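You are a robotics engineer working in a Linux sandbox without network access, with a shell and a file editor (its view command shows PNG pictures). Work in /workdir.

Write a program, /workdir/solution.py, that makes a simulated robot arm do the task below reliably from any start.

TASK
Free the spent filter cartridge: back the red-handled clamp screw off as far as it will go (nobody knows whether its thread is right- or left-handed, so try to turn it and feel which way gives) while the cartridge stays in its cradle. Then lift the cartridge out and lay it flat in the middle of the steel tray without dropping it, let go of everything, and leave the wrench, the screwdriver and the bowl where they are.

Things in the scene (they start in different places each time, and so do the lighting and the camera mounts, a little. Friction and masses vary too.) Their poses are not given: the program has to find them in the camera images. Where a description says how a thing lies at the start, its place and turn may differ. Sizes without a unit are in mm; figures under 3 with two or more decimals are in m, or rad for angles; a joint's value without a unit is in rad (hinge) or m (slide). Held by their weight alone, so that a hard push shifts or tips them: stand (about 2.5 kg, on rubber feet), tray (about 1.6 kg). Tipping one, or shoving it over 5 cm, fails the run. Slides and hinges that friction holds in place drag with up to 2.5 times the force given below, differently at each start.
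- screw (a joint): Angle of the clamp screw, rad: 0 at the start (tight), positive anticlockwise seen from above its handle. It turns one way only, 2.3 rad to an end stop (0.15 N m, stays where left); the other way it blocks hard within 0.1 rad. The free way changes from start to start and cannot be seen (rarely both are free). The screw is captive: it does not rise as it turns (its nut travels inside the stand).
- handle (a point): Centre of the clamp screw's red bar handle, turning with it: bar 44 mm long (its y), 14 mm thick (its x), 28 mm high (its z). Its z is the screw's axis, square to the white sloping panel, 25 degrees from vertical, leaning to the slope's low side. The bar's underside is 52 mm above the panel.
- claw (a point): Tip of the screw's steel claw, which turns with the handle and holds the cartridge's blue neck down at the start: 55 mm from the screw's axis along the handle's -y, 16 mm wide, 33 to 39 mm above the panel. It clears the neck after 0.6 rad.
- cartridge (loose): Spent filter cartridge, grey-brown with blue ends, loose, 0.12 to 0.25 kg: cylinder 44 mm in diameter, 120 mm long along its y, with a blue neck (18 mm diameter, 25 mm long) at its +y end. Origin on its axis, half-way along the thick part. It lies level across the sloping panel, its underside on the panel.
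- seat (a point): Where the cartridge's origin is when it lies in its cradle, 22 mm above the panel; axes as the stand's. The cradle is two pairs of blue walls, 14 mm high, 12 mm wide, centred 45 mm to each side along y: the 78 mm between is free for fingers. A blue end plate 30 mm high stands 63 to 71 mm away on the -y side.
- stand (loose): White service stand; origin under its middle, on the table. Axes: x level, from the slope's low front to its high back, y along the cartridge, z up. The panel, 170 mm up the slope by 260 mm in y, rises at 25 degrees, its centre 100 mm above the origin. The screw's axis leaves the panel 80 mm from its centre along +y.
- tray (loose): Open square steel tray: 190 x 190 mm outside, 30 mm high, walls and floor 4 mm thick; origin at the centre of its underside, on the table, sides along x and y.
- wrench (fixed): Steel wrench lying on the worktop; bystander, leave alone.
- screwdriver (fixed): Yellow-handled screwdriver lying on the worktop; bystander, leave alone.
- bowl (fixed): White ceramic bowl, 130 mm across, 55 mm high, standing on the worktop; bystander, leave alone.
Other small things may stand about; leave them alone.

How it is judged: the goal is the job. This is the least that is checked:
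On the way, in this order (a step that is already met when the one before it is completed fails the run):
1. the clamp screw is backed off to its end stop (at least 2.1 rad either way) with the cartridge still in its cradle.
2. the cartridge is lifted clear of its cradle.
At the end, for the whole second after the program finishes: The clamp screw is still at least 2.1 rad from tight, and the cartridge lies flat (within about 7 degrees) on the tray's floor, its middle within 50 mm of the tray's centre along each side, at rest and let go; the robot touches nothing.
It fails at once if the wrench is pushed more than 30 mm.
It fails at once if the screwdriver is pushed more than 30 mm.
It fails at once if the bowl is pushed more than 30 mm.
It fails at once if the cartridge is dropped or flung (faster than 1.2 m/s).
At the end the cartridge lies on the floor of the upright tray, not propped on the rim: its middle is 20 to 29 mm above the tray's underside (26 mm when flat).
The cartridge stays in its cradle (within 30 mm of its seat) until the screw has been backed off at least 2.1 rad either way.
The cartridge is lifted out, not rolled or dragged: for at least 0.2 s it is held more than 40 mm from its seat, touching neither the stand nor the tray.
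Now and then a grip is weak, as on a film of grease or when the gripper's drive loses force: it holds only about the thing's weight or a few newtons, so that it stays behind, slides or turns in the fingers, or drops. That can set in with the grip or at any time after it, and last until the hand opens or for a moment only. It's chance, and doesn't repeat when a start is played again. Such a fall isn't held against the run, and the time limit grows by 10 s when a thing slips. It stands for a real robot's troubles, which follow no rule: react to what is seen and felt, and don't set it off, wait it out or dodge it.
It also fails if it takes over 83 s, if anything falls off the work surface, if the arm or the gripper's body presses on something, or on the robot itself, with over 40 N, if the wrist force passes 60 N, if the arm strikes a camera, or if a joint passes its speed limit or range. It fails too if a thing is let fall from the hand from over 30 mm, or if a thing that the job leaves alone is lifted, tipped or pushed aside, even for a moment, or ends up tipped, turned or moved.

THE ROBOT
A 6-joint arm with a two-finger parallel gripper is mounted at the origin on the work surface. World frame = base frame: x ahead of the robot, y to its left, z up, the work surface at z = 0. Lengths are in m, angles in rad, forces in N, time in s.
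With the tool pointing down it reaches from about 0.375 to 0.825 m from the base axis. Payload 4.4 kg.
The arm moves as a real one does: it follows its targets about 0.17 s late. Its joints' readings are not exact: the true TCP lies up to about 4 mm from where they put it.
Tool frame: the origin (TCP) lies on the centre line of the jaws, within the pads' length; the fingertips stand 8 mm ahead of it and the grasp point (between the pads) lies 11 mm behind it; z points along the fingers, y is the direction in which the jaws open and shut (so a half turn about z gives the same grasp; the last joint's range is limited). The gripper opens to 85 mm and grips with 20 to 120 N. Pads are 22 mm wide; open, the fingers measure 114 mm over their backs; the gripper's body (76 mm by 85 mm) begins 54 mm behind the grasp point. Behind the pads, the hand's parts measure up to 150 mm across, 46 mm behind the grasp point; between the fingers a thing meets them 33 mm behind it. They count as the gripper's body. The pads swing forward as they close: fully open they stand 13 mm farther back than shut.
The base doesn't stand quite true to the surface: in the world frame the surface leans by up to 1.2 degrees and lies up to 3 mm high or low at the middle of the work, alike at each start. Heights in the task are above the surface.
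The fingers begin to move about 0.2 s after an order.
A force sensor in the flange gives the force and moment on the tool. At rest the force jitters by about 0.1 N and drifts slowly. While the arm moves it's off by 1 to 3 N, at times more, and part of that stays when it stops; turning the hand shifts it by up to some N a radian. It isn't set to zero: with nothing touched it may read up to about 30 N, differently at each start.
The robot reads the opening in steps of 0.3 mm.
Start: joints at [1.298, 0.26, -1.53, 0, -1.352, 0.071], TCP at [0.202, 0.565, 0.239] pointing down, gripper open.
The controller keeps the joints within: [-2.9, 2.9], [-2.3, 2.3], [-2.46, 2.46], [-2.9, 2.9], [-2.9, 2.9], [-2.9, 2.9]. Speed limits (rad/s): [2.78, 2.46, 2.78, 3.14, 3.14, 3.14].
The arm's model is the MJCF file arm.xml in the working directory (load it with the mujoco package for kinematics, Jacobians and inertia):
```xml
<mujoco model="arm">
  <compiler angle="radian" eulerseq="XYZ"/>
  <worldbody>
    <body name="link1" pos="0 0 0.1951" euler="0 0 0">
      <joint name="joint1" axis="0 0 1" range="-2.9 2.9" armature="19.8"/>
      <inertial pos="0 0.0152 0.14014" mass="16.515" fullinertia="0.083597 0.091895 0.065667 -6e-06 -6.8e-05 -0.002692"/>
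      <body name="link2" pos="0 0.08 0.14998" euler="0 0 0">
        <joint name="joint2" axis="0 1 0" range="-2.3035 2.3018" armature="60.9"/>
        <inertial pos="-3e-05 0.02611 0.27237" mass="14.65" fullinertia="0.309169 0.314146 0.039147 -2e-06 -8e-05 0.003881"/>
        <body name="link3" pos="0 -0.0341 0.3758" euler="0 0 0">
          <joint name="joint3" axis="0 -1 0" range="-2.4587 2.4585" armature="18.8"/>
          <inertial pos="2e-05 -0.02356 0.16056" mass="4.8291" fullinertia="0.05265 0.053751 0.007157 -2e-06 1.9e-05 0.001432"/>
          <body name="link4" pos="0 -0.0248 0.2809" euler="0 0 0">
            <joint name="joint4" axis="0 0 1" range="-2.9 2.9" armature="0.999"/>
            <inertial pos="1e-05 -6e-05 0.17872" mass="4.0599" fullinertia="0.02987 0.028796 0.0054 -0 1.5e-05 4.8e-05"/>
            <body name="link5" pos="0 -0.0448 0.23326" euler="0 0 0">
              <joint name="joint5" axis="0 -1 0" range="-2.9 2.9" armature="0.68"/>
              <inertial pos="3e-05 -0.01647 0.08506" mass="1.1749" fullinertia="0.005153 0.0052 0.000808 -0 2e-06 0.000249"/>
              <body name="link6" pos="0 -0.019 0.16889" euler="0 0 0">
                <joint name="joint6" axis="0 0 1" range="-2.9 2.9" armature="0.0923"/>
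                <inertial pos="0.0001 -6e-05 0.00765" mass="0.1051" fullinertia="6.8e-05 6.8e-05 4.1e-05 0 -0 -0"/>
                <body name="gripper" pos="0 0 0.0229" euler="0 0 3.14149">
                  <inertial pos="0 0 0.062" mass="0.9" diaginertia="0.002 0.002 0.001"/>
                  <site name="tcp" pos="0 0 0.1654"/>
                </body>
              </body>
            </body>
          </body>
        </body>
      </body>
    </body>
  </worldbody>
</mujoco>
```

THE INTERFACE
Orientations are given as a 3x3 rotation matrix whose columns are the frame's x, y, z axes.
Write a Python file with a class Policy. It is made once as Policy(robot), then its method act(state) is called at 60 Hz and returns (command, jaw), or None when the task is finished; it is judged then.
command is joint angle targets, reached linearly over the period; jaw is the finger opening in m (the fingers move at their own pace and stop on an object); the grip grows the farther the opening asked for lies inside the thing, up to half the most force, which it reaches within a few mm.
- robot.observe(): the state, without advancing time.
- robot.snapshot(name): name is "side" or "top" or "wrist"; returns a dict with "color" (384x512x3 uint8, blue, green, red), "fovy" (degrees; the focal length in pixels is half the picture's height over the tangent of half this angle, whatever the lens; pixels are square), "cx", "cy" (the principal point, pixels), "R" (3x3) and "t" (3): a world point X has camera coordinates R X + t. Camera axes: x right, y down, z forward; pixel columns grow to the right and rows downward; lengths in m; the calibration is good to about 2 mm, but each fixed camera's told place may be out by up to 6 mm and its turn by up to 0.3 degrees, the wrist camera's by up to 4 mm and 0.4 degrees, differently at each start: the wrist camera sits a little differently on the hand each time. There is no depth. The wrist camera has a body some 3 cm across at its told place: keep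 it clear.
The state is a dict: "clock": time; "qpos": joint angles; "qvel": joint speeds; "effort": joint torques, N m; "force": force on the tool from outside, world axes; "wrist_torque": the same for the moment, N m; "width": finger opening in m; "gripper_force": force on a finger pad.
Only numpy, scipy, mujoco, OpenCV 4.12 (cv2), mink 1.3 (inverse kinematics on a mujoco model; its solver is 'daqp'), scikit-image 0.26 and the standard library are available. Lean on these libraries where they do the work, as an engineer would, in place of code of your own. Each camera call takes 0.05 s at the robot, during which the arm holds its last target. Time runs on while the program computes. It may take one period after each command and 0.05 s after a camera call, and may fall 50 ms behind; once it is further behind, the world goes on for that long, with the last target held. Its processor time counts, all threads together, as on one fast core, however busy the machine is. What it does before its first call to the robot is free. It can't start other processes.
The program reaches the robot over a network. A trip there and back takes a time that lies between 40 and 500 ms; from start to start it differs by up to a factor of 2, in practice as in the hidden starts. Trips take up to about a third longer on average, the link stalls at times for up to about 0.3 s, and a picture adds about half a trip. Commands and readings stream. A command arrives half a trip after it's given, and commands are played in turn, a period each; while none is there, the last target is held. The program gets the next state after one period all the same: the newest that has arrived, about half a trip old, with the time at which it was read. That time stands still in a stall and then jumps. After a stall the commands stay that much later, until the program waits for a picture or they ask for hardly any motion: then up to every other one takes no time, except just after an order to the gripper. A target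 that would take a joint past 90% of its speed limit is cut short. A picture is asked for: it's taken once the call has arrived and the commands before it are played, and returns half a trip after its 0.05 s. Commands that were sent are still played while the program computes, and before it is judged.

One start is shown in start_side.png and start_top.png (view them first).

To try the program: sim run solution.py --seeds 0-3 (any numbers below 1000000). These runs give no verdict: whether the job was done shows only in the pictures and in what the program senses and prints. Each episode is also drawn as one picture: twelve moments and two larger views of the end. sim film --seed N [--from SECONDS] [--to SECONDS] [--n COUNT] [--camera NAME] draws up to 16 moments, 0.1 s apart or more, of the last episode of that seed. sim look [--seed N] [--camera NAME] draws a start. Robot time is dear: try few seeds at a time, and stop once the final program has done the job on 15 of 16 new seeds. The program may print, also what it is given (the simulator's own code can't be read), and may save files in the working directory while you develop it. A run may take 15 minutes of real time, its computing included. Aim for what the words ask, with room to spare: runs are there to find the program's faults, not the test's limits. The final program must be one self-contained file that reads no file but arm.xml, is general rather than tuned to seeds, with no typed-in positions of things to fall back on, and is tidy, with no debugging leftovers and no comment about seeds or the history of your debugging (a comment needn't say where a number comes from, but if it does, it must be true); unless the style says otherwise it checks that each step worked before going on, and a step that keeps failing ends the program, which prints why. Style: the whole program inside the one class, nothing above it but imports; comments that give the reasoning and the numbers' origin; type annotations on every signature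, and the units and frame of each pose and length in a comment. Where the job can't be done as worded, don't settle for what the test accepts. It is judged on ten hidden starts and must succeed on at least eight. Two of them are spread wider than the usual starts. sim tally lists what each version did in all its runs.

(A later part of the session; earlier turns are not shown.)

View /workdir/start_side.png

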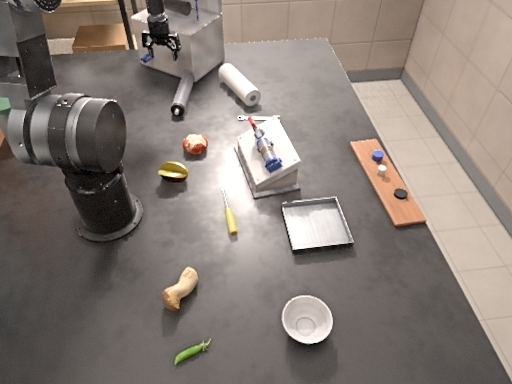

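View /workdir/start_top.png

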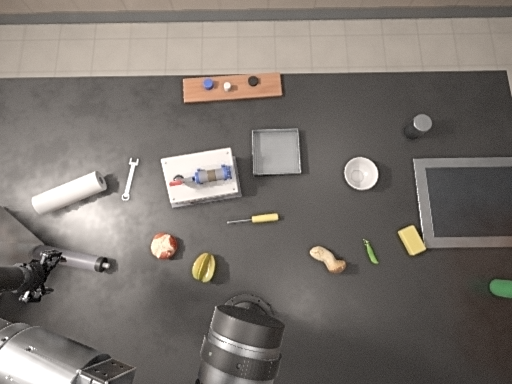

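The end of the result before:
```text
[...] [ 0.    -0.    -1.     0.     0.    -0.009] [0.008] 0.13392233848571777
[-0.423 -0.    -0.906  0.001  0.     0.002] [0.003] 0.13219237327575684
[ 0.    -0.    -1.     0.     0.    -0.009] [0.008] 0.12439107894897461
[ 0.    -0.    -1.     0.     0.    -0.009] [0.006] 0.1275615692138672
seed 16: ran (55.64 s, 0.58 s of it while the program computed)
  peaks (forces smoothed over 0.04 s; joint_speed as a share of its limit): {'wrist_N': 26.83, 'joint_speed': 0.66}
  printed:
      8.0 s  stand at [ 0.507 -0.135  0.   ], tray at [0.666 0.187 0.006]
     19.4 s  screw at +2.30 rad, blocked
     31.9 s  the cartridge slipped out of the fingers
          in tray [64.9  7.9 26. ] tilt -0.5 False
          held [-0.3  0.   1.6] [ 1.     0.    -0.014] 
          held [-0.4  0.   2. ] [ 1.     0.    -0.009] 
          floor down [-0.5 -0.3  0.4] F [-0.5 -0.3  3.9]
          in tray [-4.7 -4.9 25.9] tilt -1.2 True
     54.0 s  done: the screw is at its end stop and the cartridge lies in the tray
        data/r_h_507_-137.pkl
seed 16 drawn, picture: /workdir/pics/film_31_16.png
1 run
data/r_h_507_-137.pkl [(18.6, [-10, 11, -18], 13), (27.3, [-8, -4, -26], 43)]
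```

```bash
cd /workdir; cat solution.py | head -420
```

```bash
cd /workdir; tail -n +421 solution.py | head -230
```

```bash
cd /workdir; tail -n +651 solution.py; awk 'length>130' solution.py | wc -l
```

```text
import itertools
from collections import deque
from collections.abc import Callable, Generator
from typing import Any

import cv2
import mink
import mujoco
import numpy as np
from scipy import ndimage
from scipy.optimize import least_squares
from scipy.spatial.transform import Rotation


class Policy:
    """Back the clamp screw off by feel, then move the filter cartridge to the tray.

    The fixed cameras find the stand and the tray roughly; the wrist camera, fitted
    with models of known size, finds them to a millimetre or two; the force sensor
    settles the rest. The job is one generator that yields once per control period.

    Units are m, rad, s, N and N m. A pose is a 4x4 matrix, in the world frame unless
    its comment says otherwise. The other frames are:
      tool       origin at the TCP, z along the fingers, y the way the jaws move
      panel      origin at the panel's centre, x up the slope, z out of the panel
      handle     origin at the bar's centre, y along the bar, z the screw's axis
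      cartridge  origin in the middle of the thick part, y towards the neck
      tray       origin at the centre of the underside, z up
    """

    Array = np.ndarray
    Steps = Generator[None, None, Any]
    # Outline samples in a model's frame: points (m), tangents, the direction in which
    # the named colour falls off, and that colour.
    Edge = tuple[np.ndarray, np.ndarray, np.ndarray, str]

    DT = 1 / 60  # s, control period

    # Sizes from the task description, m and rad.
    SLOPE = np.radians(25)
    PANEL_HEIGHT = 0.100  # panel's centre above the table
    PANEL_HALF = np.array([0.085, 0.130])  # panel frame
    HANDLE_AT = np.array([0.0, 0.080, 0.066])  # panel frame: 52 mm + half of 28 mm up
    HANDLE_HALF = np.array([0.007, 0.022, 0.014])  # handle frame
    SCREW_TRAVEL = 2.3
    RADIUS = 0.022  # of the cartridge
    TRAY_HALF, TRAY_HEIGHT, TRAY_WALL = 0.095, 0.030, 0.004
    OPEN = 0.085  # widest opening of the jaws

    # Sizes measured in wrist-camera pictures, m.
    SEAT_AT = np.array([0.0, -0.045, 0.022])  # panel frame
    BAND, RING_FROM, RING_TO = 0.015, 0.0465, 0.0585  # brown and blue, along cartridge y
    BEVEL = 0.002  # rounding of the panel's and the handle's edges

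    # Joint moves, rad/s and rad/s^2. The speeds stay under 70 % of the limits; the
    # shoulder (joint 2) overshoots and sticks unless it is accelerated gently.
    SPEED = np.array([1.6, 1.2, 1.4, 1.8, 1.8, 2.1])
    ACCELERATION = np.array([3.0, 1.2, 2.0, 5.0, 5.0, 8.0])
    # Joint ranges, rad either way, a little inside the controller's. Poses are planned
    # with joint 6 well inside, since straight moves from them turn it somewhat.
    JOINT_RANGE = np.array([2.89, 2.29, 2.445, 2.89, 2.89, 2.65])
    WRIST_RANGE = 2.89  # rad, joint 6 while it turns the screw

    BLOCKED_TORQUE = 0.65  # N m; the screw drags with at most 2.5 x 0.15 = 0.375
    TORQUE_DRIFT = 1.0  # N m per rad that the hand turns; up to 0.9 was measured
    BUMP_FORCE = 12.0  # N; well over the sensor's error in motion, well under 40 N
    TOUCH_FORCE = 3.0  # N; over the sensor's error when creeping
    LIGHT_BITE, FULL_BITE = 0.0012, 0.006  # m inside a thing; measured to give about 20 and 60 N
    NARROW = 0.060  # m; jaws 8 mm clear of the cartridge on each side
    HOVER = 0.11  # m back from a grip, where the wrist camera sees the whole cartridge
    CLEAR_HEIGHT = 0.235  # m; a cartridge held this high clears the handle (0.18) by 3 cm

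    class Failure(Exception):
        """A step that could not be done; the text says why."""

    class View:
        """One picture with its calibration and its colour channels."""

        def __init__(self, shot: dict[str, Any], wrist: bool) -> None:
            self.wrist = wrist
            self.rotation, self.offset = np.array(shot["R"]), np.array(shot["t"])
            self.height, self.width = shot["color"].shape[:2]
            self.focal = self.height / 2 / np.tan(np.radians(shot["fovy"]) / 2)  # px
            self.centre = np.array([shot["cx"], shot["cy"]])  # px
            # Error of the told mount: shift (m) and rotation vector (rad), camera frame.
            self.error = np.zeros(6)
            b, g, r = cv2.split(shot["color"].astype(np.float32))
            self.channel = {
                "white": np.minimum(np.minimum(r, g), b),
                "red": np.maximum(r - g, 0),
                "blue": np.maximum(b - r, 0),
                "brown": np.maximum(r - b, 0),
            }

        def extrinsics(self) -> tuple[np.ndarray, np.ndarray]:
            """World-to-camera rotation and offset (m), corrected for the mount's error."""
            turn = cv2.Rodrigues(self.error[3:])[0]
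            return turn @ self.rotation, turn @ self.offset + self.error[:3]

        def eye(self) -> np.ndarray:
            """The camera's place, world frame, m."""
            rotation, offset = self.extrinsics()
            return -rotation.T @ offset

        def project(self, points: np.ndarray) -> np.ndarray:
            """Pixels (column, row) of world points (m)."""
            rotation, offset = self.extrinsics()
            local = points @ rotation.T + offset
            return local[..., :2] / np.maximum(local[..., 2:], 1e-3) * self.focal + self.centre

        def unproject(self, pixel: np.ndarray, heights: np.ndarray) -> np.ndarray:
            """World points (m) on a pixel's ray at the given world heights (m)."""
            ray = self.extrinsics()[0].T @ np.append((pixel - self.centre) / self.focal, 1)
            eye = self.eye()
            return eye + np.multiply.outer((heights - eye[2]) / ray[2], ray)

        def sees(self, pixels: np.ndarray) -> np.ndarray:
            """Whether pixels are in the picture and, on the wrist, clear of the open hand."""
            u, v = pixels[..., 0], pixels[..., 1]
            seen = (u > 2) & (u < self.width - 3) & (v > 2) & (v < self.height - 3)
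            if self.wrist:  # the hand's outline, read off the wrist pictures
                seen &= (v < 242) | ((u > 195) & (u < 372) & (v < 335))
            return seen

        @staticmethod
        def sample(image: np.ndarray, pixels: np.ndarray) -> np.ndarray:
            """Interpolated values of an image at pixels (column, row)."""
            return ndimage.map_coordinates(image, [pixels[..., 1], pixels[..., 0]], order=1, mode="nearest")

    # ------------------------------------------------------------------ interface

    def __init__(self, robot: Any) -> None:
        cv2.setNumThreads(1)  # every thread's time counts against the program
        self.robot = robot
        self.arm = mink.Configuration(mujoco.MjModel.from_xml_path("arm.xml"))
        self.tcp_task = mink.FrameTask("tcp", "site", position_cost=1.0, orientation_cost=0.5)
        self.state: dict[str, Any] = {}
        self.fresh = True  # False while the link stalls and the state is an old one
        self.target = np.zeros(6)  # joint targets, rad
        self.home = np.zeros(6)  # joints at the start, rad: out of the fixed cameras' way
        self.jaw = self.OPEN  # opening asked for, m
        self.wrenches: deque[np.ndarray] = deque(maxlen=12)  # force and moment, world axes
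        self.zero = np.zeros(6)  # their reading with nothing touched, world axes
        self.turning_bias = np.zeros(3)  # force offset that turns with the hand, tool frame
        self.mount_error = np.zeros(6)  # of the wrist camera, see View.error
        self.panel = np.eye(4)  # pose
        self.tray = np.eye(4)  # pose
        self.screw = 0.0  # rad, anticlockwise from tight
        self.job = self._job()

    def act(self, state: dict[str, Any]) -> tuple[np.ndarray, float] | None:
        self.fresh = state["clock"] != self.state.get("clock")
        self.state = state
        self.wrenches.append(np.concatenate([state["force"], state["wrist_torque"]]))
        try:
            next(self.job)
        except StopIteration:
            return None
        limits = np.append(self.JOINT_RANGE[:5] + 0.005, self.WRIST_RANGE)
        return np.clip(self.target, -limits, limits), self.jaw

    def _job(self) -> Steps:
        self.target, self.home = np.array(self.state["qpos"]), np.array(self.state["qpos"])
        try:
            yield from self._survey()
            yield from self._back_off_screw()
            yield from self._move_cartridge()
            self._say("done: the screw is at its end stop and the cartridge lies in the tray")
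        except self.Failure as failure:
            self._say(f"giving up: {failure}")

    def _say(self, text: str) -> None:
        print(f"{self.state['clock']:5.1f} s  {text}")

    # ------------------------------------------------------------------- geometry

    @staticmethod
    def _pose(shift: Any = (0, 0, 0), turn: Any = (0, 0, 0)) -> Array:
        """Pose from a shift (m) and a rotation vector (rad), both in the parent frame."""
        pose = np.eye(4)
        pose[:3, :3] = cv2.Rodrigues(np.array(turn, float))[0]
        pose[:3, 3] = shift
        return pose

    @staticmethod
    def _apply(pose: Array, points: Array) -> Array:
        """Points (m) given in a pose's own frame, in that pose's parent frame."""
        return points @ pose[:3, :3].T + pose[:3, 3]

    @staticmethod
    def _unit(vectors: Array) -> Array:
        return vectors / np.maximum(np.linalg.norm(vectors, axis=-1, keepdims=True), 1e-9)

    def _across(self, vectors: Array, axes: Array) -> Array:
        """Unit vectors along the parts of the vectors that are square to the unit axes."""
        return self._unit(vectors - np.sum(vectors * axes, axis=-1, keepdims=True) * axes)

    def _facing(self, frame: Array, place: Any, heading: float) -> Array:
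        """Tool pose at a place (m) in a frame, pointing down that frame's z, with the
        tool's x at the heading (rad) from the frame's x."""
        return frame @ self._pose(place, (0, 0, heading)) @ self._pose(turn=(np.pi, 0, 0))

    def _table(self) -> Array:
        """The stand's own pose: its xy plane is the table's surface."""
        return self.panel @ self._pose(turn=(0, self.SLOPE, 0)) @ self._pose((0, 0, -self.PANEL_HEIGHT))

    def _handle(self, angle: float) -> Array:
        """The handle's pose at a screw angle (rad)."""
        return self.panel @ self._pose(self.HANDLE_AT, (0, 0, angle))

    def _raised(self, pose: Array) -> Array:
        """The pose moved straight up to the clear height, if it is lower."""
        return self._pose((0, 0, max(self.CLEAR_HEIGHT - pose[2, 3], 0))) @ pose

    def _lying(self, centre: Array, axis: Array) -> Array:
        """Cartridge pose from its centre (m) and axis, world frame, with its z uppermost."""
        side = self._unit(np.cross(axis, (1e-6, 0, 1)))
        pose = self._pose(centre)
        pose[:3, :3] = np.column_stack([side, axis, np.cross(side, axis)])
        return pose

    # ----------------------------------------------------------------- kinematics

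    def _tcp(self, joints: Array) -> Array:
        """Tool pose at the joint angles (rad)."""
        self.arm.update(joints)
        return self.arm.get_transform_frame_to_world("tcp", "site").as_matrix()

    def _solve(self, pose: Array, joints: Array) -> Array:
        """Joint angles (rad) for a tool pose, on the branch of the given ones."""
        self.arm.update(joints)
        self.tcp_task.set_target(mink.SE3.from_matrix(pose))
        for _ in range(40):
            step = mink.solve_ik(self.arm, [self.tcp_task], 1.0, "daqp", damping=1e-6, limits=[])
            size = np.abs(step).max()
            self.arm.integrate_inplace(step, min(1.0, 0.5 / max(size, 1e-9)))
            if size < 1e-3:  # Newton steps: what is left is of the order of its square
                break
        return self.arm.q.copy()

    def _configurations(self, pose: Array, symmetry: float = 2 * np.pi) -> list[Array]:
        """Elbow-up joint angles (rad) within range for a tool pose, or for that pose
        turned about the tool's z by multiples of the symmetry (rad); nearest first."""
        bearing = np.arctan2(pose[1, 3], pose[0, 3])
        spin = bearing - np.arctan2(pose[1, 0], pose[0, 0])
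        joints = self._solve(pose, np.array([bearing, 0.1, -1.8, 0.0, -1.2, spin]))
        if np.abs(self._tcp(joints) - pose).max() > 1e-3:
            return []
        turned = [joints + np.eye(6)[5] * symmetry * k for k in range(-6, 7)]
        within = [q for q in turned if np.all(np.abs(q) < self.JOINT_RANGE)]
        return sorted(within, key=lambda q: abs(q[5] - self.target[5]))

    def _reach(self, pose: Array, symmetry: float = 2 * np.pi) -> Array:
        """The nearest of _configurations; fails if there is none."""
        options = self._configurations(pose, symmetry)
        if not options:
            raise self.Failure(f"the tool cannot reach {pose[:3, 3].round(3)}")
        return options[0]

    def _can_approach(self, pose: Array, distance: float) -> bool:
        """Whether the tool, or the tool turned by half a turn, can come to a pose along
        its fingers from a distance (m)."""
        return all(self._configurations(pose @ self._pose((0, 0, -back)), np.pi) for back in np.linspace(0, distance, 4))

    # --------------------------------------------------------------------- motion

    def _wait(self, seconds: float) -> Steps:
        for _ in range(round(seconds / self.DT)):
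            yield

    def _settle(self) -> Steps:
        """Wait, 1.5 s at most, until the readings show the arm still at its target."""
        for _ in range(90):
            near = np.abs(self.state["qpos"] - self.target).max() < 0.01
            if near and np.abs(self.state["qvel"]).max() < 0.01:
                return
            yield

    def _ramp(self, goal: Array, shortest: float) -> Array:
        """Minimum-jerk progress (0 to 1) per period for a move to the goal joints (rad)
        lasting at least `shortest` s. Its peak speed and acceleration are 1.875 d/T
        and 5.77 d/T^2."""
        span = np.abs(goal - self.target)
        seconds = max(shortest, *(1.875 * span / self.SPEED), *np.sqrt(5.77 * span / self.ACCELERATION))
        u = np.linspace(0, 1, int(seconds / self.DT) + 2)[1:]
        return u**3 * (10 - 15 * u + 6 * u**2)

    def _swing(self, goal: Array) -> Steps:
        """Move through free space, straight in joint space, to the goal joints (rad)."""
        start = self.target
        for progress in self._ramp(goal, 0.4):
            self.target = start + progress * (goal - start)
            yield

    def _glide(self, goal: Array, speed: float, stop: Callable[[], bool] | None = None) -> Steps:
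        """Move the TCP in a straight line to the goal pose at a peak speed (m/s).
        Returns False if `stop` ended the move early."""
        start = self._tcp(self.target)
        shift = goal[:3, 3] - start[:3, 3]
        turn = Rotation.from_matrix(start[:3, :3].T @ goal[:3, :3]).as_rotvec()
        seconds = max(0.4, 1.875 * np.linalg.norm(shift) / speed)
        for progress in self._ramp(self._solve(goal, self.target), seconds):
            if stop is not None and stop():
                return False
            pose = self._pose(progress * shift) @ start @ self._pose(turn=progress * turn)
            self.target = self._solve(pose, self.target)
            yield
        return True

    def _approach(self, goal: Array, speed: float = 0.065) -> Steps:
        """Glide to the goal pose, feeling for obstacles. On a bump, go back and return False.
        At a higher peak speed (m/s) than the default the shoulder overshoots."""
        start = self._tcp(self.target)
        self._tare()
        yield from self._glide(goal, speed, self._bumped)
        for _ in range(15):  # the arm arrives a quarter of a second after its target
            if self._bumped():
                self._say("bumped into something")
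                self.target = np.array(self.state["qpos"])
                yield from self._glide(start, 0.2)
                return False
            yield
        yield from self._settle()
        return True

    def _withdraw(self, distance: float) -> Steps:
        """Move back along the fingers by a distance (m)."""
        yield from self._glide(self._tcp(self.target) @ self._pose((0, 0, -distance)), 0.25)

    def _set_jaws(self, width: float) -> Steps:
        """Move the jaws, with nothing in their way, to a width (m) and wait for them."""
        self.jaw = width
        for _ in range(150):
            if abs(self.state["width"] - width) < 0.003:
                return
            yield

    def _close(self, size: float, bite: float) -> Steps:
        """Close on a thing of a size (m) to `bite` m inside it. The last 8 mm go slowly, and
        pause while one pad pushes alone, so that the hand can centre itself."""
        yield from self._set_jaws(size + 0.008)
        self._tare()
        deadline = self.state["clock"] + 3.5
        while self.state["clock"] < deadline:
            if self.fresh:
                if self.jaw > size - bite and abs(self._load()[:3] @ self._tcp(self.target)[:3, 1]) < self.BUMP_FORCE:
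                    self.jaw = max(self.jaw - 0.014 * self.DT, size - bite)
                    if self.jaw == size - bite:
                        deadline = self.state["clock"] + 0.35  # the fingers' lag
                self._comply()
            yield

    # ---------------------------------------------------------------------- touch

    def _wrench(self, periods: int) -> Array:
        """Mean force and moment of the last periods, world axes, less the part of the
        sensor's offset that turns with the hand."""
        reading = np.mean(list(self.wrenches)[-periods:], axis=0)
        reading[:3] -= self._tcp(self.state["qpos"])[:3, :3] @ self.turning_bias
        return reading

    def _tare(self) -> None:
        self.zero = self._wrench(8)

    def _load(self) -> Array:
        """Force and moment on the tool since the last tare, world axes."""
        return self._wrench(3) - self.zero

    def _bumped(self) -> bool:
        return bool(np.linalg.norm(self._load()[:3]) > self.BUMP_FORCE)

    def _await_hold(self, size: float) -> Steps:
        """Whether the jaws, given up to 0.6 s to tighten, hold a thing of this size (m)
        firmly. A sound grip reads 56 to 62 N; weak ones were seen to read 50 N and less."""
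        deadline = self.state["clock"] + 0.6
        while not (abs(self.state["width"] - size) < 0.004 and self.state["gripper_force"] > 53):
            if self.state["clock"] > deadline:
                return False
            yield
        return True

    def _comply(self) -> None:
        """Yield for one period to the force on the tool. The gain is low because the arm is
        stiff and sticky and the loop has about 0.3 s of delay. Small forces are let be: 7 N
        sideways, and 18 N along the fingers, which the pads' own swing builds up."""
        tool = self._tcp(self.target)
        force = tool[:3, :3].T @ self._load()[:3]  # tool frame
        let_be = np.array([7.0, 7.0, 18.0])
        excess = force - np.clip(force, -let_be, let_be)
        if excess.any():
            shift = np.clip(0.0002 * excess, -0.003, 0.003) * self.DT  # m, tool frame
            self.target = self._solve(tool @ self._pose(shift), self.target)

    # --------------------------------------------------------------------- vision

    def _look(self, camera: str = "wrist") -> View:
        view = self.View(self.robot.snapshot(camera), camera == "wrist")
        if view.wrist:
            view.error = self.mount_error
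        return view

    @staticmethod
    def _blobs(mask: Array) -> list[tuple[int, Array]]:
        """Area (px) and centre (column, row) of each patch of a mask."""
        _, _, stats, centres = cv2.connectedComponentsWithStats(mask.astype(np.uint8))
        return list(zip(stats[1:, cv2.CC_STAT_AREA], centres[1:]))

    def _top_edges(self, centre: Array, half: Array, eye: Array, colour: str, count: int) -> list[Edge]:
        """The rounded edges of a box's top face, given by its centre and half sizes, that
        are on the silhouette seen from the eye (all in m, model frame). Side faces are
        no use: the panel's merge with the stand's body and the handle's mirror the panel."""
        edges = []
        for across, sign in itertools.product((0, 1), (-1, 1)):
            if sign * (eye - centre)[across] > half[across]:
                continue
            tangent, side = np.eye(3)[1 - across], sign * np.eye(3)[across]
            core = centre + side * (half[across] - self.BEVEL) - (0, 0, self.BEVEL)
            core = core + np.outer(np.linspace(-0.8, 0.8, count), tangent * half[1 - across])
            outward = self._unit(np.cross(tangent, core - eye))
            outward *= np.sign(outward @ side)[:, None]
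```

```text
            edges.append((core + self.BEVEL * outward, np.tile(tangent, (count, 1)), outward, colour))
        return edges

    def _stand_edges(self, eye: Array) -> list[Edge]:
        """Outline of the panel and of the tight handle, panel frame. The panel's low edge is
        left out: the stand's body and foot show below it, with edges just like it."""
        panel = [edge for edge in self._top_edges(np.zeros(3), self.PANEL_HALF, eye, "white", 20) if edge[2][0, 0] > -0.5]
        top = self.HANDLE_AT + self.HANDLE_HALF * (0, 0, 1)
        return panel + self._top_edges(top, self.HANDLE_HALF, eye, "red", 10)

    def _handle_edges(self, eye: Array) -> list[Edge]:
        """Outline of the handle, handle frame."""
        return self._top_edges(self.HANDLE_HALF * (0, 0, 1), self.HANDLE_HALF, eye, "red", 16)

    def _cartridge_edges(self, eye: Array) -> list[Edge]:
        """Borders of the brown band and of the blue rings, cartridge frame."""
        axis = np.array([0.0, 1.0, 0.0])
        facing = np.arctan2(eye[0], eye[2])
        horizon = np.arccos(min(self.RADIUS / np.hypot(eye[0], eye[2]), 0.9))
        edges = []
        for low, high, colour in ((-self.BAND, self.BAND, "brown"), (self.RING_FROM, self.RING_TO, "blue"),
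                                  (-self.RING_TO, -self.RING_FROM, "blue")):
            angles = facing + horizon * np.linspace(-0.75, 0.75, 9)
            radial = np.column_stack([np.sin(angles), 0 * angles, np.cos(angles)])
            for y, sign in ((low, -1), (high, 1)):
                edges.append((self.RADIUS * radial + y * axis, np.cross(axis, radial), np.tile(sign * axis, (9, 1)), colour))
            ys = np.linspace(low + 0.003, high - 0.003, 5)
            for angle in (facing - horizon, facing + horizon):
                outward = np.tile([np.sin(angle), 0, np.cos(angle)], (5, 1))
                edges.append((self.RADIUS * outward + np.outer(ys, axis), np.tile(axis, (5, 1)), outward, colour))
        return edges

    def _find_edges(self, view: View, pose: Array, edges: list[Edge], reach: int) -> tuple[Array, Array, Array, int]:
        """Search `reach` px across a model's outline for the sharpest fall of colour.
        Returns the matched model points (m), the pixels found, the search directions,
        and how many samples were in view."""
        points, tangents, outwards = (np.vstack([edge[k] for edge in edges]) for k in range(3))
        colours = np.concatenate([[edge[3]] * len(edge[0]) for edge in edges])
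        pixels, along, out = (view.project(self._apply(pose, points + 0.001 * d)) for d in (0, tangents, outwards))
        normals = self._unit((along - pixels)[:, ::-1] * (1, -1))
        normals *= np.sign(np.sum((out - pixels) * normals, axis=1))[:, None]
        offsets = np.arange(-reach - 2, reach + 2.1, 0.25)
        falls = np.zeros((len(points), len(offsets)))
        for colour in set(colours):
            rows = colours == colour
            profiles = view.sample(view.channel[colour], pixels[rows, None] + offsets[:, None] * normals[rows, None])
            falls[rows] = -4 * ndimage.gaussian_filter1d(profiles, 3.5, axis=1, order=1)  # levels per px
        found = pixels + offsets[falls.argmax(axis=1), None] * normals
        good = view.sees(found) & (falls.max(axis=1) > 3)  # above the pictures' noise
        return points[good], found[good], normals[good], int(view.sees(pixels).sum())

    def _fit(self, views: list[View], pose: Array, outline: Callable[[Array], list[Edge]], spread: Any,
             reaches: tuple[int, ...], calibrate: bool = False) -> tuple[Array, float]:
        """Refine a model's pose until its outline lies on the edges in the pictures.

        `spread` is how far the guess may be out: 3 shifts (m) and 3 turns (rad) in the
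        model's frame. With `calibrate`, the wrist camera's mount error is fitted too.
        Returns the pose and the share of the visible outline that lies within 2 px.
        """
        # The mount is out by up to 4 mm and 0.4 degrees: take half of that as typical.
        spread = np.concatenate([spread, [0.002] * 3 + [0.0035] * 3 if calibrate else []])

        def misses(x: np.ndarray, matches: list) -> np.ndarray:
            change = x * spread
            trial = pose @ self._pose(change[:3], change[3:6])
            errors = []
            for view, (points, found, normals, _) in zip(views, matches):
                if calibrate:
                    view.error = change[6:]
                errors.append(np.sum((view.project(self._apply(trial, points)) - found) * normals, axis=1))
            return np.concatenate(errors)

        def cost(x: np.ndarray, matches: list, scale: float) -> np.ndarray:
            # Cauchy loss on the edges only, so that stray edges lose their pull but the prior does not.
            errors = misses(x, matches)
            return np.append(np.sign(errors) * np.sqrt(np.log1p((errors / scale) ** 2)), x)

        x, best = np.zeros(len(spread)), pose
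        for reach in reaches:
            matches = [self._find_edges(view, best, outline(self._apply(np.linalg.inv(best), view.eye())), reach)
                       for view in views]
            x = least_squares(cost, x, args=(matches, max(1.0, reach / 3)), ftol=1e-3, max_nfev=12).x
            best = pose @ self._pose(x[:3] * spread[:3], x[3:6] * spread[3:6])
        agreeing = np.sum(np.abs(misses(x, matches)) < 2)
        return best, agreeing / max(sum(match[3] for match in matches), 20)

    def _spot_stand(self, view: View) -> tuple[Array, float]:
        """Rough panel pose and its score (0 to 1): the red blob and the yaw that put both
        blue rings and the white panel where they belong."""
        red, blue, white = (view.channel[name] for name in ("red", "blue", "white"))
        blue, white = np.clip(blue / 30, 0, 1), np.clip((white - 90) / 60, 0, 1)
        rings = self.SEAT_AT + [(0, y, 0.015) for y in (-0.053, 0.053)]  # panel frame
        bare = np.array([(x, y, 0) for x in (-0.065, 0.065) for y in np.linspace(-0.11, 0.11, 5)])
        yaws = np.arange(-np.pi, np.pi, 0.02)
        turns = Rotation.from_euler("ZY", np.column_stack([yaws, np.full_like(yaws, -self.SLOPE)])).as_matrix()
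        height = self.PANEL_HEIGHT + self.HANDLE_AT[2] * np.cos(self.SLOPE)
        near_blue = cv2.dilate(blue, np.ones((71, 71))) > 0.9  # the nearer ring is some 25 px away
        best = np.eye(4), 0.0
        # The lower threshold is for a handle paled by glare.
        for area, pixel in self._blobs(red > 50) + self._blobs(red > 20):
            # The handle covers about 60 px of a fixed camera.
            if not (8 < area < 250 and near_blue[round(pixel[1]), round(pixel[0])]):
                continue
            handle = view.unproject(pixel, np.array(height))
            scores = np.ones(len(yaws))
            for image, points in ((blue, rings), (white, bare)):
                world = handle + (points - self.HANDLE_AT) @ turns.transpose(0, 2, 1)
                scores *= view.sample(image, view.project(world)).mean(axis=1)
            if scores.max() > best[1]:
                pose = np.eye(4)
                pose[:3, :3] = Rotation.from_matrix(turns[scores > 0.9 * scores.max()]).mean().as_matrix()
                pose[:3, 3] = handle - pose[:3, :3] @ self.HANDLE_AT
                best = pose, float(scores.max())
        return best

    def _spot_tray(self, view: View, frame: Array, half: tuple[float, float], step: float, yaws: Array) -> tuple[Array, float]:
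        """Tray pose and score (0 to 1). The picture is redrawn on the plane of the rim,
        `step` m a pixel, over +-`half` m about a frame on the table, and searched at the
        yaws (rad, in that frame) for a square with an edge along all four sides. Steel
        may be lighter or darker than the table, so the edges' sign is ignored."""
        xs, ys = (np.arange(-h - 0.14, h + 0.14, step) for h in half)  # 0.14: half the diagonal
        grid = np.stack([*np.meshgrid(xs, ys), np.full((len(ys), len(xs)), self.TRAY_HEIGHT)], axis=-1)
        pixels = view.project(self._apply(frame, grid))
        shade = np.log(view.sample(view.channel["white"], pixels) + 20)
        gx, gy = (cv2.Sobel(shade, cv2.CV_32F, *order) * view.sees(pixels) for order in ((1, 0), (0, 1)))
        side = (self.TRAY_HALF - self.TRAY_WALL / 2) / step  # px from the centre to the rim
        margin = round(0.14 / step)
        rows, columns = len(ys) - 2 * margin, len(xs) - 2 * margin
        best = frame, 0.0
        for yaw in yaws:
            scores = np.ones((rows, columns), np.float32)
            for angle in (yaw, yaw + np.pi / 2):
                c, s = float(np.cos(angle)), float(np.sin(angle))
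                edge = np.clip((np.abs(c * gx + s * gy) - np.abs(c * gy - s * gx)) / 0.8, 0, 1)
                edge = cv2.GaussianBlur(edge, (0, 0), 0.003 / step)  # bridges the wall's two edges
                for sign in (-1, 1):
                    spots = [sign * side * np.array([c, s]) + t * side * np.array([-s, c]) for t in np.linspace(-0.9, 0.9, 15)]
                    scores *= sum(edge[j:j + rows, i:i + columns] for i, j in np.rint(spots).astype(int) + margin) / 15
            row, column = np.unravel_index(scores.argmax(), scores.shape)
            score = float(scores[row, column]) ** 0.25
            if score > best[1]:
                best = frame @ self._pose((xs[column + margin], ys[row + margin], 0), (0, 0, yaw)), score
        return best

    def _match_cartridge(self, views: list[View], centres: Array, axes: Array) -> tuple[Array, float]:
        """Of candidate centres (m) and axes, world frame, one row each, the cartridge pose
        whose blue-grey-brown-grey-blue stripes best match the pictures, and its score
        (about 1 for each picture that shows it)."""
        stripes = {"brown": (-0.011, 0.0, 0.011), "grey": (-0.041, -0.020, 0.020, 0.041), "blue": (-0.055, -0.05, 0.05, 0.055)}
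        scores = np.zeros(len(centres))
        for view in views:
            masks = {"brown": np.clip((view.channel["brown"] - 8) / 14, 0, 1), "blue": np.clip((view.channel["blue"] - 10) / 25, 0, 1)}
            masks["grey"] = 1 - np.maximum(masks["brown"], masks["blue"])
            if not view.wrist:  # the fixed cameras are out by a few pixels
                masks = {name: cv2.blur(cv2.dilate(mask, np.ones((3, 3))), (3, 3)) for name, mask in masks.items()}
            near = self._across(view.eye() - centres, axes)
            side = np.cross(axes, near)
            lines = centres + self.RADIUS * np.array([np.cos(a) * near + np.sin(a) * side for a in (-0.7, 0, 0.7)])
            score = np.ones_like(scores)
            for name, ys in stripes.items():
                pixels = view.project(lines[:, None] + np.multiply.outer(ys, axes))
                seen = view.sees(pixels)
                score *= np.sum(view.sample(masks[name], pixels) * seen, axis=(0, 1)) / (seen.sum(axis=(0, 1)) + 0.5)
            # The neck tells the two ends apart.
            scores += score * (1 + 0.2 * view.sample(masks["blue"], view.project(centres + 0.009 * near + 0.078 * axes)))
        best = scores.argmax()
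        alike = (scores >= 0.9 * scores[best]) & (axes @ axes[best] > 0.8)
        return self._lying(centres[alike].mean(axis=0), self._unit(axes[alike].mean(axis=0))), float(scores[best])

    def _spot_cartridge(self, views: list[View]) -> Array | None:
        """Rough pose of the cartridge wherever it lies, or None: try each brown blob that
        has blue near it, at every height at which something could hold it up."""
        directions = np.array([(np.cos(yaw) * np.cos(pitch), np.sin(yaw) * np.cos(pitch), np.sin(pitch))
                               for yaw in np.arange(0, 2 * np.pi, 0.1) for pitch in (0, -0.2, 0.2, -0.4, 0.4)])
        best, best_score = None, 0.4
        for view in views:
            to_blue = cv2.distanceTransform((view.channel["blue"] < 30).astype(np.uint8), cv2.DIST_L2, 3)
            band = ((view.channel["brown"] > 16) & (view.channel["red"] < 35)).astype(np.uint8)
            for area, pixel in self._blobs(cv2.morphologyEx(band, cv2.MORPH_OPEN, np.ones((3, 3)))):
                points = view.unproject(pixel, np.arange(0.03, 0.19, 0.008))
                scale = view.focal / np.linalg.norm(points - view.eye(), axis=1)  # px per m
                share = area / (4 * self.BAND * self.RADIUS * scale**2)  # of the band seen square on
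                points = points[(share > 0.25) & (share < 2) & (to_blue[round(pixel[1]), round(pixel[0])] < 0.07 * scale)]
                if not len(points):
                    continue
                # The blob's middle lies pi/4 of the radius in front of the axis.
                points, axes = np.repeat(points, len(directions), axis=0), np.tile(directions, (len(points), 1))
                centres = points - np.pi / 4 * self.RADIUS * self._across(view.eye() - points, axes)
                gap = self._clearance(centres + np.multiply.outer((-0.04, 0, 0.04), axes)).min(axis=0) - self.RADIUS
                resting = np.abs(gap) < 0.009
                if resting.any():
                    pose, score = self._match_cartridge(views, centres[resting], axes[resting])
                    if score > best_score:
                        best, best_score = pose, score
        return best

    def _fit_cartridge(self, views: list[View], guess: Array, slack: float) -> Array | None:
        """Cartridge pose refined from a guess that may be `slack` m out, or None."""
        tilt = slack / 0.06  # the same error at its ends, rad
        pose, share = self._fit(views, guess, self._cartridge_edges, [slack] * 3 + [tilt, 1e-4, tilt], (14, 7, 3))
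        return self._lying(pose[:3, 3], pose[:3, 1]) if share > 0.5 else None

    def _clearance(self, points: Array) -> Array:
        """Distance (m) of world points (m) from the table, the stand, its fittings and the tray."""
        table, rim = self._table(), self.TRAY_HALF - self.TRAY_WALL / 2
        seat = self.panel @ self._pose(self.SEAT_AT * (1, 1, 0))
        # Boxes: a frame, then the centre and the half sizes in it, m.
        boxes = [(table, (0, 0, -1), (2, 2, 1)),
                 (table, (0, 0, 0.03), (0.085, 0.135, 0.03)),  # the stand's foot
                 (self.panel, (0, 0, -0.03), (*self.PANEL_HALF, 0.03)),
                 (self._handle(self.screw), (0, 0, -0.026), (0.008, 0.022, 0.04)),  # handle and stem
                 (self._handle(self.screw), (0, -0.028, -0.03), (0.008, 0.028, 0.003)),  # claw
                 (seat, (0, -0.067, 0.015), (0.025, 0.004, 0.015)),  # end plate
                 (self.tray, (0, 0, 0), (rim, rim, self.TRAY_WALL))]
        for a, b in itertools.product((-1, 1), repeat=2):
            boxes.append((seat, (0.027 * a, 0.045 * b, 0.007), (0.004, 0.006, 0.007)))  # cradle wall
            boxes.append((self.tray @ self._pose(turn=(0, 0, (a + 2 * b + 1) * np.pi / 4)),
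                          (rim, 0, 0), (self.TRAY_WALL / 2, self.TRAY_HALF, self.TRAY_HEIGHT)))
        distances = []
        for frame, centre, half in boxes:
            beyond = np.abs(self._apply(np.linalg.inv(frame), points) - centre) - half
            distances.append(np.linalg.norm(np.maximum(beyond, 0), axis=-1) + np.minimum(beyond.max(axis=-1), 0))
        return np.min(distances, axis=0)

    # --------------------------------------------------------------------- survey

    def _survey(self) -> Steps:
        """Find the stand and the tray, and calibrate the wrist camera and force sensor."""
        fixed = [self._look("top"), self._look("side")]
        self.panel, score = self._spot_stand(fixed[0])
```

```text
        if score < 0.8:
            self.panel, score = max((self.panel, score), self._spot_stand(fixed[1]), key=lambda found: found[1])
        if score < 0.35:
            raise self.Failure("the stand is not to be seen")
        tray_view = yield from self._find_tray(fixed)

        # Glare can hide the handle's edges: then look from other sides and ask for less.
        for skew, enough in ((0.0, 0.8), (0.5, 0.75), (-0.5, 0.65)):
            views, rests = [], []
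            for joints in self._stand_viewpoints(skew):
                yield from self._swing(joints)
                yield from self._settle()
                yield from self._wait(0.1)
                rests.append((self._tcp(self.state["qpos"])[:3, :3], np.mean(self.wrenches, axis=0)[:3]))
                views.append(self._look())
            # The table's lean and height (up to 0.02 rad, 3 mm) are far better known than the rest.
            spread = [0.01, 0.01, 0.005, 0.012, 0.012, 0.05]
            self.panel, share = self._fit(views, self.panel, self._stand_edges, spread, (30, 18, 10, 5, 3), True)
            if share > enough:
                break
        else:
            raise self.Failure("the stand's outline does not fit the wrist camera's pictures")
        self.mount_error = views[0].error
        (turn_a, force_a), (turn_b, force_b) = rests
        self.turning_bias = np.linalg.lstsq(turn_a - turn_b, force_a - force_b, rcond=0.3)[0]

        # With the table's plane and the camera's mount known, measure the tray again.
        tray_view.error = self.mount_error
        table = self._table()
        local = np.linalg.inv(table) @ self.tray
        guess = table @ self._pose(local[:3, 3] * (1, 1, 0), (0, 0, np.arctan2(local[1, 0], local[0, 0])))
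        self.tray, _ = self._spot_tray(tray_view, guess, (0.012, 0.012), 0.002, np.arange(-0.04, 0.05, 0.02))
        self._say(f"stand at {table[:3, 3].round(3)}, tray at {self.tray[:3, 3].round(3)}")

    def _find_tray(self, fixed: list[View]) -> Steps:
        """Find the tray in a fixed camera and confirm it from above; returns the wrist view."""
        workspace = self._pose((0.55, 0, 0))  # searched +-0.3 by +-0.6 m: the arm's reach
        for camera in fixed:
            guess, _ = self._spot_tray(camera, workspace, (0.3, 0.6), 0.004, np.arange(0, np.pi / 2, 0.05))
            bearing = np.arctan2(guess[1, 3], guess[0, 3])
            # From 0.3 m, and 4 cm back from the middle, the whole tray shows past the fingers.
            above = self._facing(self._pose(guess[:3, 3]), (0, 0, 0.3), bearing) @ self._pose((-0.04, 0, 0))
            options = self._configurations(above)
            if not options:
                continue
            yield from self._swing(options[0])
            yield from self._settle()
            view = self._look()
            self.tray, score = self._spot_tray(view, guess, (0.03, 0.03), 0.003, np.arange(-0.09, 0.1, 0.03))
            if score > 0.4:
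                return view
        raise self.Failure("the tray is not to be seen")

    def _stand_viewpoints(self, skew: float) -> list[Array]:
        """Joint angles (rad) for two views of the whole panel, half a turn apart about the
        screw's direction, so that the camera's mount error shows and can be fitted. They
        are as near `skew` rad from square on the panel as the arm's ranges allow."""
        for height, turn in itertools.product((0.19, 0.24), sorted(np.linspace(-0.6, 0.6, 7), key=lambda a: abs(a - skew))):
            poses = [self._facing(self.panel, (0, 0.015, height), turn + heading) for heading in (np.pi / 2, -np.pi / 2)]
            options = [self._configurations(pose) for pose in poses]
            if all(options):
                # The view nearer mid-range comes last: the handle is gripped from there.
                return sorted((found[0] for found in options), key=lambda q: -abs(q[5]))
        raise self.Failure("the stand is out of reach")

    # ---------------------------------------------------------------------- screw

    def _back_off_screw(self) -> Steps:
        """Turn the screw to its end stop, gripping anew when the wrist runs out of range,
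        the way tried is blocked, or the grip gives."""
        around = 0.066  # m; jaws this wide turn freely around the bar's 46 mm diagonal
        self.jaw = around
        grip = self._handle_grip()
        yield from self._swing(self._reach(grip @ self._pose((0, 0, -0.05)), np.pi))
        yield from self._settle()
        if not (yield from self._approach(self._tcp(self._reach(grip, np.pi)))):
            raise self.Failure("something is in the way of the handle")
        self._measure_screw()
        # Turning the screw anticlockwise lowers joint 6: try the way with more room first.
        way = 1.0 if self.target[5] > 0 else -1.0
        for _ in range(6):
            yield from self._align_with_handle(way)
            outcome, gripped_at = "slipped", self.screw
            yield from self._close(2 * self.HANDLE_HALF[0], self.FULL_BITE)
            if abs(self.state["width"] - 2 * self.HANDLE_HALF[0]) < 0.004:
                outcome = yield from self._turn(way, gripped_at)
                if outcome == "blocked" and abs(self.screw) < 0.25:  # the wrong way blocks within 0.1 rad
                    way = -way
                    if self._has_room(self.target, way):
                        outcome = yield from self._turn(way, gripped_at)
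            yield from self._set_jaws(around)
            self._measure_screw()
            self._say(f"screw at {self.screw:+.2f} rad, {outcome}")
            if outcome == "blocked" and abs(self.screw) > self.SCREW_TRAVEL - 0.1:
                yield from self._withdraw(0.06)
                return
        yield from self._withdraw(0.06)
        raise self.Failure("the screw does not turn to its end stop")

    def _handle_grip(self) -> Array:
        """Tool pose with the jaws across the bar's thickness and the fingertips 5 mm above
        its underside, well over claw and cartridge. On a stand so near that the elbow
        cannot fold enough, the hand stands a little more upright than the screw."""
        for lean in np.radians((0, 1, 2, 3, 4)):
            frame = self.panel @ self._pose(self.HANDLE_AT, (0, lean, 0))
            grip = self._facing(frame, (0, 0, -0.001), self.screw + np.pi / 2)
            if self._can_approach(grip, 0.06):
                return grip
        raise self.Failure("the handle is out of reach")

    def _has_room(self, joints: Array, way: float) -> bool:
        """Whether joint 6 can go from these joints (rad) to a little past the end stop."""
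        return bool(abs(joints[5] - (way * (self.SCREW_TRAVEL + 0.12) - self.screw)) < self.WRIST_RANGE)

    def _align_with_handle(self, way: float) -> Steps:
        """With the jaws open around the bar, take the grip that leaves room to turn this way."""
        options = self._configurations(self._handle_grip(), np.pi)
        roomy = [joints for joints in options if self._has_room(joints, way)]
        goal = roomy[0] if roomy else max(options, key=lambda joints: way * joints[5])
        offset = np.abs(goal - self.target)
        if offset[:5].max() > 0.0005 or offset[5] > 0.03:  # the pads square up a smaller twist
            yield from self._swing(goal)
            yield from self._settle()

    def _turn(self, way: float, gripped_at: float) -> Steps:
        """Turn the screw, gripped at the given angle (rad), one way (+1 anticlockwise),
        yielding to side forces. Returns "blocked", "slipped" or "out of range"."""
        grip_width, speed = self.state["width"], 0.0
        recent: deque[tuple[float, float]] = deque(maxlen=36)  # torque against the turn (N m), angle (rad)
        outcome = "out of range"
        while -way * self.target[5] < self.WRIST_RANGE and way * self.screw < self.SCREW_TRAVEL + 0.3:
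            # The sensor's zero drifts as the hand turns, so a stop is a sudden rise in torque.
            # Just after gripping the zero still holds, and there the drag itself comes as a rise.
            torque = -way * self._load()[3:] @ self.panel[:3, 2]
            recent.append((torque, self.screw))
            limit = min(recent)[0] + 0.3 + self.TORQUE_DRIFT * abs(self.screw - recent[0][1])
            if abs(self.screw - gripped_at) < 0.2:
                limit = max(limit, self.BLOCKED_TORQUE)
            if torque > limit:
                outcome = "blocked"
                break
            if abs(self.state["width"] - grip_width) > 0.004 or np.linalg.norm(self._load()[:3]) > 35:
                outcome = "slipped"  # the bar prises a weak grip open, or the hand binds
                break
            # Creep wherever a stop may come, since the arm runs on for about 0.3 s.
            between_stops = 0.17 < way * self.screw < self.SCREW_TRAVEL - 0.2
            if self.fresh or between_stops:
                speed += np.clip((0.7 if between_stops else 0.12) - speed, -2.5 * self.DT, 2.5 * self.DT)
                self.screw += way * speed * self.DT
                self.target = self.target - np.eye(6)[5] * way * speed * self.DT
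                self._comply()
            yield
        # Take back the lead of the target over the arm, which would wind up against a stop.
        lead = self.state["qpos"][5] - self.target[5]
        self.screw -= lead
        self.target = self.target + np.eye(6)[5] * lead
        yield from self._wait(0.2)
        return outcome

    def _measure_screw(self) -> None:
        """Read the screw's angle from the handle between the open jaws, and correct the
        stand's place if it has moved. The bar cannot have lagged the hand by a quarter
        turn, so the hand's angle picks the half turn."""
        view = self._look()
        for lag in (0.0, -0.25, 0.25, -0.5, 0.5):
            pose, share = self._fit([view], self._handle(self.screw + lag), self._handle_edges,
                                    [0.004, 0.004, 0.002, 0.003, 0.003, 0.3], (22, 10, 3))
            if share > 0.7:
                break
        else:
            self._say("the handle's outline is unclear: going by the hand's angle")
            return
        change = np.linalg.inv(self._handle(self.screw)) @ pose
        if np.linalg.norm(change[:2, 3]) > 0.0015:  # less may be the error of a single picture
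            self.panel = self._pose(pose[:3, :2] @ change[:2, 3]) @ self.panel
        self.screw += np.arctan2(change[1, 0], change[0, 0])

    # ------------------------------------------------------------------ cartridge

    def _move_cartridge(self) -> Steps:
        """Pick the cartridge up from wherever it is until it is seen resting in the tray."""
        cartridge = yield from self._inspect_cartridge(self.panel @ self._pose(self.SEAT_AT))
        for _ in range(4):
            whereabouts = yield from self._transfer(cartridge)
            cartridge = yield from self._inspect_cartridge(whereabouts)
            if self._is_placed(cartridge):
                return
        raise self.Failure("the cartridge could not be laid in the tray")

    def _is_placed(self, cartridge: Array) -> bool:
        """Whether this pose is flat on the tray's floor and in its middle: within half the
        50 mm allowed, or, once another try (about 22 s) no longer fits in the 83 s, within
        those 50 mm less the error of measurement."""
        local = np.linalg.inv(self.tray) @ cartridge
        flat = abs(local[2, 1]) < np.radians(5) and abs(local[2, 3] - self.TRAY_WALL - self.RADIUS) < 0.008
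        return bool(flat and np.abs(local[:2, 3]).max() < (0.025 if self.state["clock"] < 58 else 0.045))

    def _travel(self, goal: Array) -> Steps:
        """Go to the goal joints (rad), over the stand if the direct way passes too near it."""
        path = np.array([self._tcp(q)[:3, 3] for q in np.linspace(self.target, goal, 20)])
        clearance = self._clearance(path)
        if clearance.min() < min(0.08, clearance[0] - 0.005, clearance[-1] - 0.005):
            for joints in (self.target, goal):
                yield from self._swing(self._solve(self._raised(self._tcp(joints)), joints))
        yield from self._swing(goal)

    def _inspect_cartridge(self, guess: Array | None) -> Steps:
        """Hover over the cartridge and return its pose once it is at rest. Without a guess
        (a pose), or when it is not where guessed, search for it first."""
        for _ in range(4):
            if guess is None:
                guess = yield from self._search_cartridge()
            self.jaw = self.OPEN
            yield from self._travel(self._viewpoint(guess))
            yield from self._settle()
            last = None
            for _ in range(8):
                view = self._look()
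                pose = self._fit_cartridge([view], guess, 0.004)
                if pose is None and (spotted := self._spot_cartridge([view])) is not None:
                    pose = self._fit_cartridge([view], spotted, 0.008)
                if pose is None:
                    break
                if last is not None and np.linalg.norm(pose[:3, 3] - last[:3, 3]) < 0.001:
                    # One picture tells distance least well: it cannot lie inside what holds it up.
                    sunk = np.clip(self.RADIUS - self._clearance(pose[:3, 3]), 0, 0.003)
                    return self._pose(sunk * self._unit(view.eye() - pose[:3, 3])) @ pose
                guess = last = pose
                yield from self._wait(0.2)
            guess = None
        raise self.Failure("the cartridge is not to be seen at rest")

    def _viewpoint(self, cartridge: Array) -> Array:
        """Joint angles (rad) for a look at the cartridge (a pose): along the way it would be
        gripped, or from straight above if it seems to offer no grip."""
        try:
            return self._reach(self._plan_grip(cartridge) @ self._pose((0, 0, -self.HOVER)), np.pi)
        except self.Failure:
            return self._reach(self._facing(self._lying(cartridge[:3, 3], cartridge[:3, 1]), (0, 0, self.HOVER), np.pi / 2), np.pi)

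    def _search_cartridge(self) -> Steps:
        """Rough pose of a lost cartridge from all cameras; if the arm hides it, from home."""
        for hidden in (False, True):
            if hidden:
                yield from self._travel(self.home)
            yield from self._settle()
            pose = self._spot_cartridge([self._look(camera) for camera in ("top", "side", "wrist")])
            if pose is not None:
                self._say(f"found the cartridge at {pose[:3, 3].round(3)}")
                return pose
        raise self.Failure("the cartridge is lost")

    def _hand_clearance(self, grips: list[Array]) -> Array:
        """For each tool pose, how near (m) the hand comes to the table, the stand or the tray
        while its jaws close from NARROW onto the cartridge."""
        # Sections of fingers, knuckles, body and camera: half x, outer y, z (m, tool frame).
        sections = [(0.011, 0.039, 0.005), (0.011, 0.040, -0.002), (0.011, 0.042, -0.010), (0.011, 0.045, -0.020),
                    (0.015, 0.055, -0.040), (0.020, 0.075, -0.057), (0.038, 0.043, -0.065), (0.080, 0.028, -0.125)]
        # Six points across each finger: too close for a tray wall to pass between them.
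        hand = np.array([(a * x, b * y, z) for x, outer, z in sections for y in np.linspace(self.RADIUS, outer, 6 if z > -0.015 else 2)
                         for a in (-1, 1) for b in (-1, 1)])
        return self._clearance(np.array([self._apply(grip, hand) for grip in grips])).min(axis=1)

    def _plan_grip(self, cartridge: Array) -> Array:
        """Tool pose across the cartridge that keeps the hand clear of what is around it:
        as deep, as central and as upright as that allows."""
        grips, costs = [], []
        # The roll is about the cartridge's axis, the shift along it; the depth is the TCP's
        # beyond that axis, and at this opening the fingertips reach 5 mm farther.
        for roll, shift, depth in itertools.product(np.radians(np.arange(-45, 46, 5)), (0, -0.015, 0.015, -0.03, 0.03),
                                                    (0.009, 0.005, 0.001, -0.002)):
            grips.append(self._facing(cartridge @ self._pose(turn=(0, roll, 0)), (0, shift, -depth), np.pi / 2))
            costs.append(0.001 * abs(roll) + 0.1 * abs(shift) - 0.6 * depth)  # in m of clearance
        clearances = self._hand_clearance(grips)
        for index in np.argsort(costs - np.minimum(clearances, 0.007)):
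            if clearances[index] > 0.0015 and self._can_approach(grips[index], self.HOVER):
                return grips[index]
        raise self.Failure("the cartridge lies where the hand cannot grip it")

    def _transfer(self, cartridge: Array) -> Steps:
        """One try at moving the cartridge from its pose to the tray. Returns the pose at
        which to look for it next, or None if it fell on the way."""
        grip = self._tcp(self._reach(self._plan_grip(cartridge), np.pi))
        self.jaw = self.NARROW
        tight = self._hand_clearance([grip])[0] < 0.005  # a touch is then likely, so it must be a slow one
        yield from self._swing(self._reach(grip @ self._pose((0, 0, -0.035 if tight else -0.05))))
        yield from self._settle()
        if not (yield from (self._approach(grip, 0.018) if tight else self._approach(grip))):
            return cartridge
        if not (yield from self._take_up(cartridge, grip)):
            yield from self._let_go()
            return cartridge
        held = np.linalg.inv(grip) @ cartridge  # cartridge pose, tool frame

        # Straight up: the cradle's walls end 8 mm below the cartridge's axis and let it pass.
        lifted = self._raised(self._tcp(self.target) @ held) @ np.linalg.inv(held)
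        yield from self._glide(lifted, 0.25, self._dropped)
        whereabouts = cartridge
        if not self._dropped():
            place = self._plan_place(held)
            yield from self._swing(self._reach(self._raised(place) @ np.linalg.inv(held)))
            whereabouts = None if self._dropped() else place
            yield from self._set_down(place, held)
        if self._dropped():
            self._say("the cartridge slipped out of the fingers")
        yield from self._let_go()
        return whereabouts

    def _take_up(self, cartridge: Array, grip: Array) -> Steps:
        """With the tool at the grip pose, take the cartridge (a pose) just off its support,
        gripping again if the grip feels weak. Returns whether it is held."""
        for attempt in range(3):
            if attempt:
                self._say("the grip on the cartridge is weak: gripping again")
                yield from self._set_jaws(self.NARROW)
                yield from self._glide(grip, 0.02)
                yield from self._settle()
            # The pads swing forward as they squeeze and would press it on its support with
            # up to 40 N: tighten only after lifting it 5 mm, away from the cradle's end plate.
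            yield from self._close(2 * self.RADIUS, self.LIGHT_BITE)
            yield from self._glide(self._pose((0, 0, 0.005) + 0.002 * cartridge[:3, 1]) @ grip, 0.02)
            self.jaw = 2 * self.RADIUS - self.FULL_BITE
            if (yield from self._await_hold(2 * self.RADIUS)):
                return True
            if self._dropped():
                break
        return False

    def _dropped(self) -> bool:
        """Whether the jaws have closed past the cartridge's diameter."""
        return bool(self.state["width"] < 2 * self.RADIUS - 0.0045)

    def _let_go(self) -> Steps:
        yield from self._set_jaws(self.NARROW)
        yield from self._withdraw(0.06)

    def _plan_place(self, held: Array) -> Array:
        """Cartridge pose on a diagonal of the tray, where its ends have most room and it
        cannot roll far from the middle: of the four, the one with the least wrist turn.
        `held` is its pose in the tool frame."""
        options = []
        for heading in np.pi / 4 + np.pi / 2 * np.arange(4):
            # Set back by 6 mm, the neck and the flat end are equally far from the walls.
            place = (self.tray @ self._pose((0, 0, self.TRAY_WALL + self.RADIUS), (0, 0, heading)) @ self._pose((0, -0.006, 0)))
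            # Rolled about its axis so that the jaws are level.
            across = held[1, :3]  # the tool's y, cartridge frame
            place = place @ self._pose(turn=(0, np.arctan(across[2] / across[0]), 0))
            if self._configurations(place @ np.linalg.inv(held)):
                for joints in self._configurations(self._raised(place) @ np.linalg.inv(held)):
                    options.append((abs(joints[5] - self.target[5]), place))
        if not options:
            raise self.Failure("the tray is out of reach")
        return min(options, key=lambda option: option[0])[1]

    def _measure_held(self, held: Array) -> Array:
        """The cartridge's pose in the tool frame as the wrist camera sees it now; it may
        have slid or pivoted between the pads since it was at `held`."""
        view = self._look()
        tool = self._tcp(self.state["qpos"])
        slides = np.array([(x, 0, z) for x in np.arange(-0.03, 0.031, 0.003) for z in np.arange(-0.006, 0.022, 0.003)])
        axes = Rotation.from_rotvec(np.outer(np.arange(-1.2, 1.21, 0.08), (0, 1, 0))).apply(held[:3, 1])
        centres = np.repeat(self._apply(tool, held[:3, 3] + slides), len(axes), axis=0)
        guess, _ = self._match_cartridge([view], centres, np.tile(axes @ tool[:3, :3].T, (len(slides), 1)))
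        for start in (tool @ held, guess):
            pose = self._fit_cartridge([view], start, 0.004)
            if pose is not None:
                break
        else:
            return held  # the jaws say it is there, and the touch on the floor is felt anyway
        seen = np.linalg.inv(tool) @ pose
        # Keep the roll about its axis, which cannot be seen, and the centring by the jaws.
        axis = self._unit(seen[:3, 1] * (1, 0, 1) * np.sign(seen[0, 1] * held[0, 1]))
        pivot = np.cross(self._unit(held[:3, 1] * (1, 0, 1)), axis)[1]
        moved = self._pose(turn=(0, np.arcsin(pivot), 0)) @ held
        moved[:3, 3] = seen[:3, 3] * (1, 0, 1)
        return moved

    def _set_down(self, place: Array, held: Array) -> Steps:
        """Bring the cartridge (pose `held` in the tool frame) down onto the tray's floor at
        the pose `place`, unless it slips out first. It is looked at 7 cm up, where it
        clears the rim however it has turned, at 2 cm, and whenever it may have shifted."""
        high, low = 0.07, 0.02
        gap, speed = high, 0.35
        for _ in range(6):
            yield from self._glide(self._pose(gap * self.tray[:3, 2]) @ place @ np.linalg.inv(held), speed, self._dropped)
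            yield from self._settle()
            if self._dropped():
                return
            held = self._measure_held(held)
            outcome = "shifted" if gap == high else (yield from self._feel_for_floor(place @ np.linalg.inv(held)))
            if outcome == "down" or self._dropped():
                return
            gap, speed = (high if outcome == "bumped" else low), 0.08
        raise self.Failure("the cartridge cannot be brought down to the tray's floor")

    def _feel_for_floor(self, goal: Array) -> Steps:
        """Lower the tool to about the goal pose, until the tray's floor is felt. Returns
        "down", "bumped" (into something too early) or "shifted" (the grip changed)."""
        up = self.tray[:3, 2]
        start = self._tcp(self.target)
        height, speed = (start[:3, 3] - goal[:3, 3]) @ up, 0.0  # m above the goal, m/s
        if np.abs(self._pose(height * up) @ goal - start)[:3, :3].max() > 0.03:  # level it first
            yield from self._glide(self._pose(height * up) @ goal, 0.05)
            start = self._tcp(self.target)
        start = self._pose(-height * up) @ start
        self._tare()
        squeeze, outcome = self.state["gripper_force"], "down"
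        forces: deque[float] = deque(maxlen=45)  # N, upward
        # The floor's height is known to about 5 mm. The arm presses with some 25 N for each
        # mm that its target runs on, so it slows down to 2.5 mm/s and halts in a stall.
        while height > -0.008:
            forces.append(self._load()[:3] @ up)
            if height < 0.012 and forces[-1] - min(forces) > self.TOUCH_FORCE:
                break
            if self._bumped() or abs(self.state["gripper_force"] - squeeze) > 12:
                outcome = "bumped" if self._bumped() else "shifted"
                break
            if self.fresh:
                speed = min(np.clip(1.0 * (height - 0.003), 0.0025, 0.02), speed + 0.1 * self.DT)
                height -= speed * self.DT
                self.target = self._solve(self._pose(height * up) @ start, self.target)
            yield
        self.target = self._solve(self._pose(0.0005 * up) @ self._tcp(self.state["qpos"]), self.target)
        return outcome
3
```

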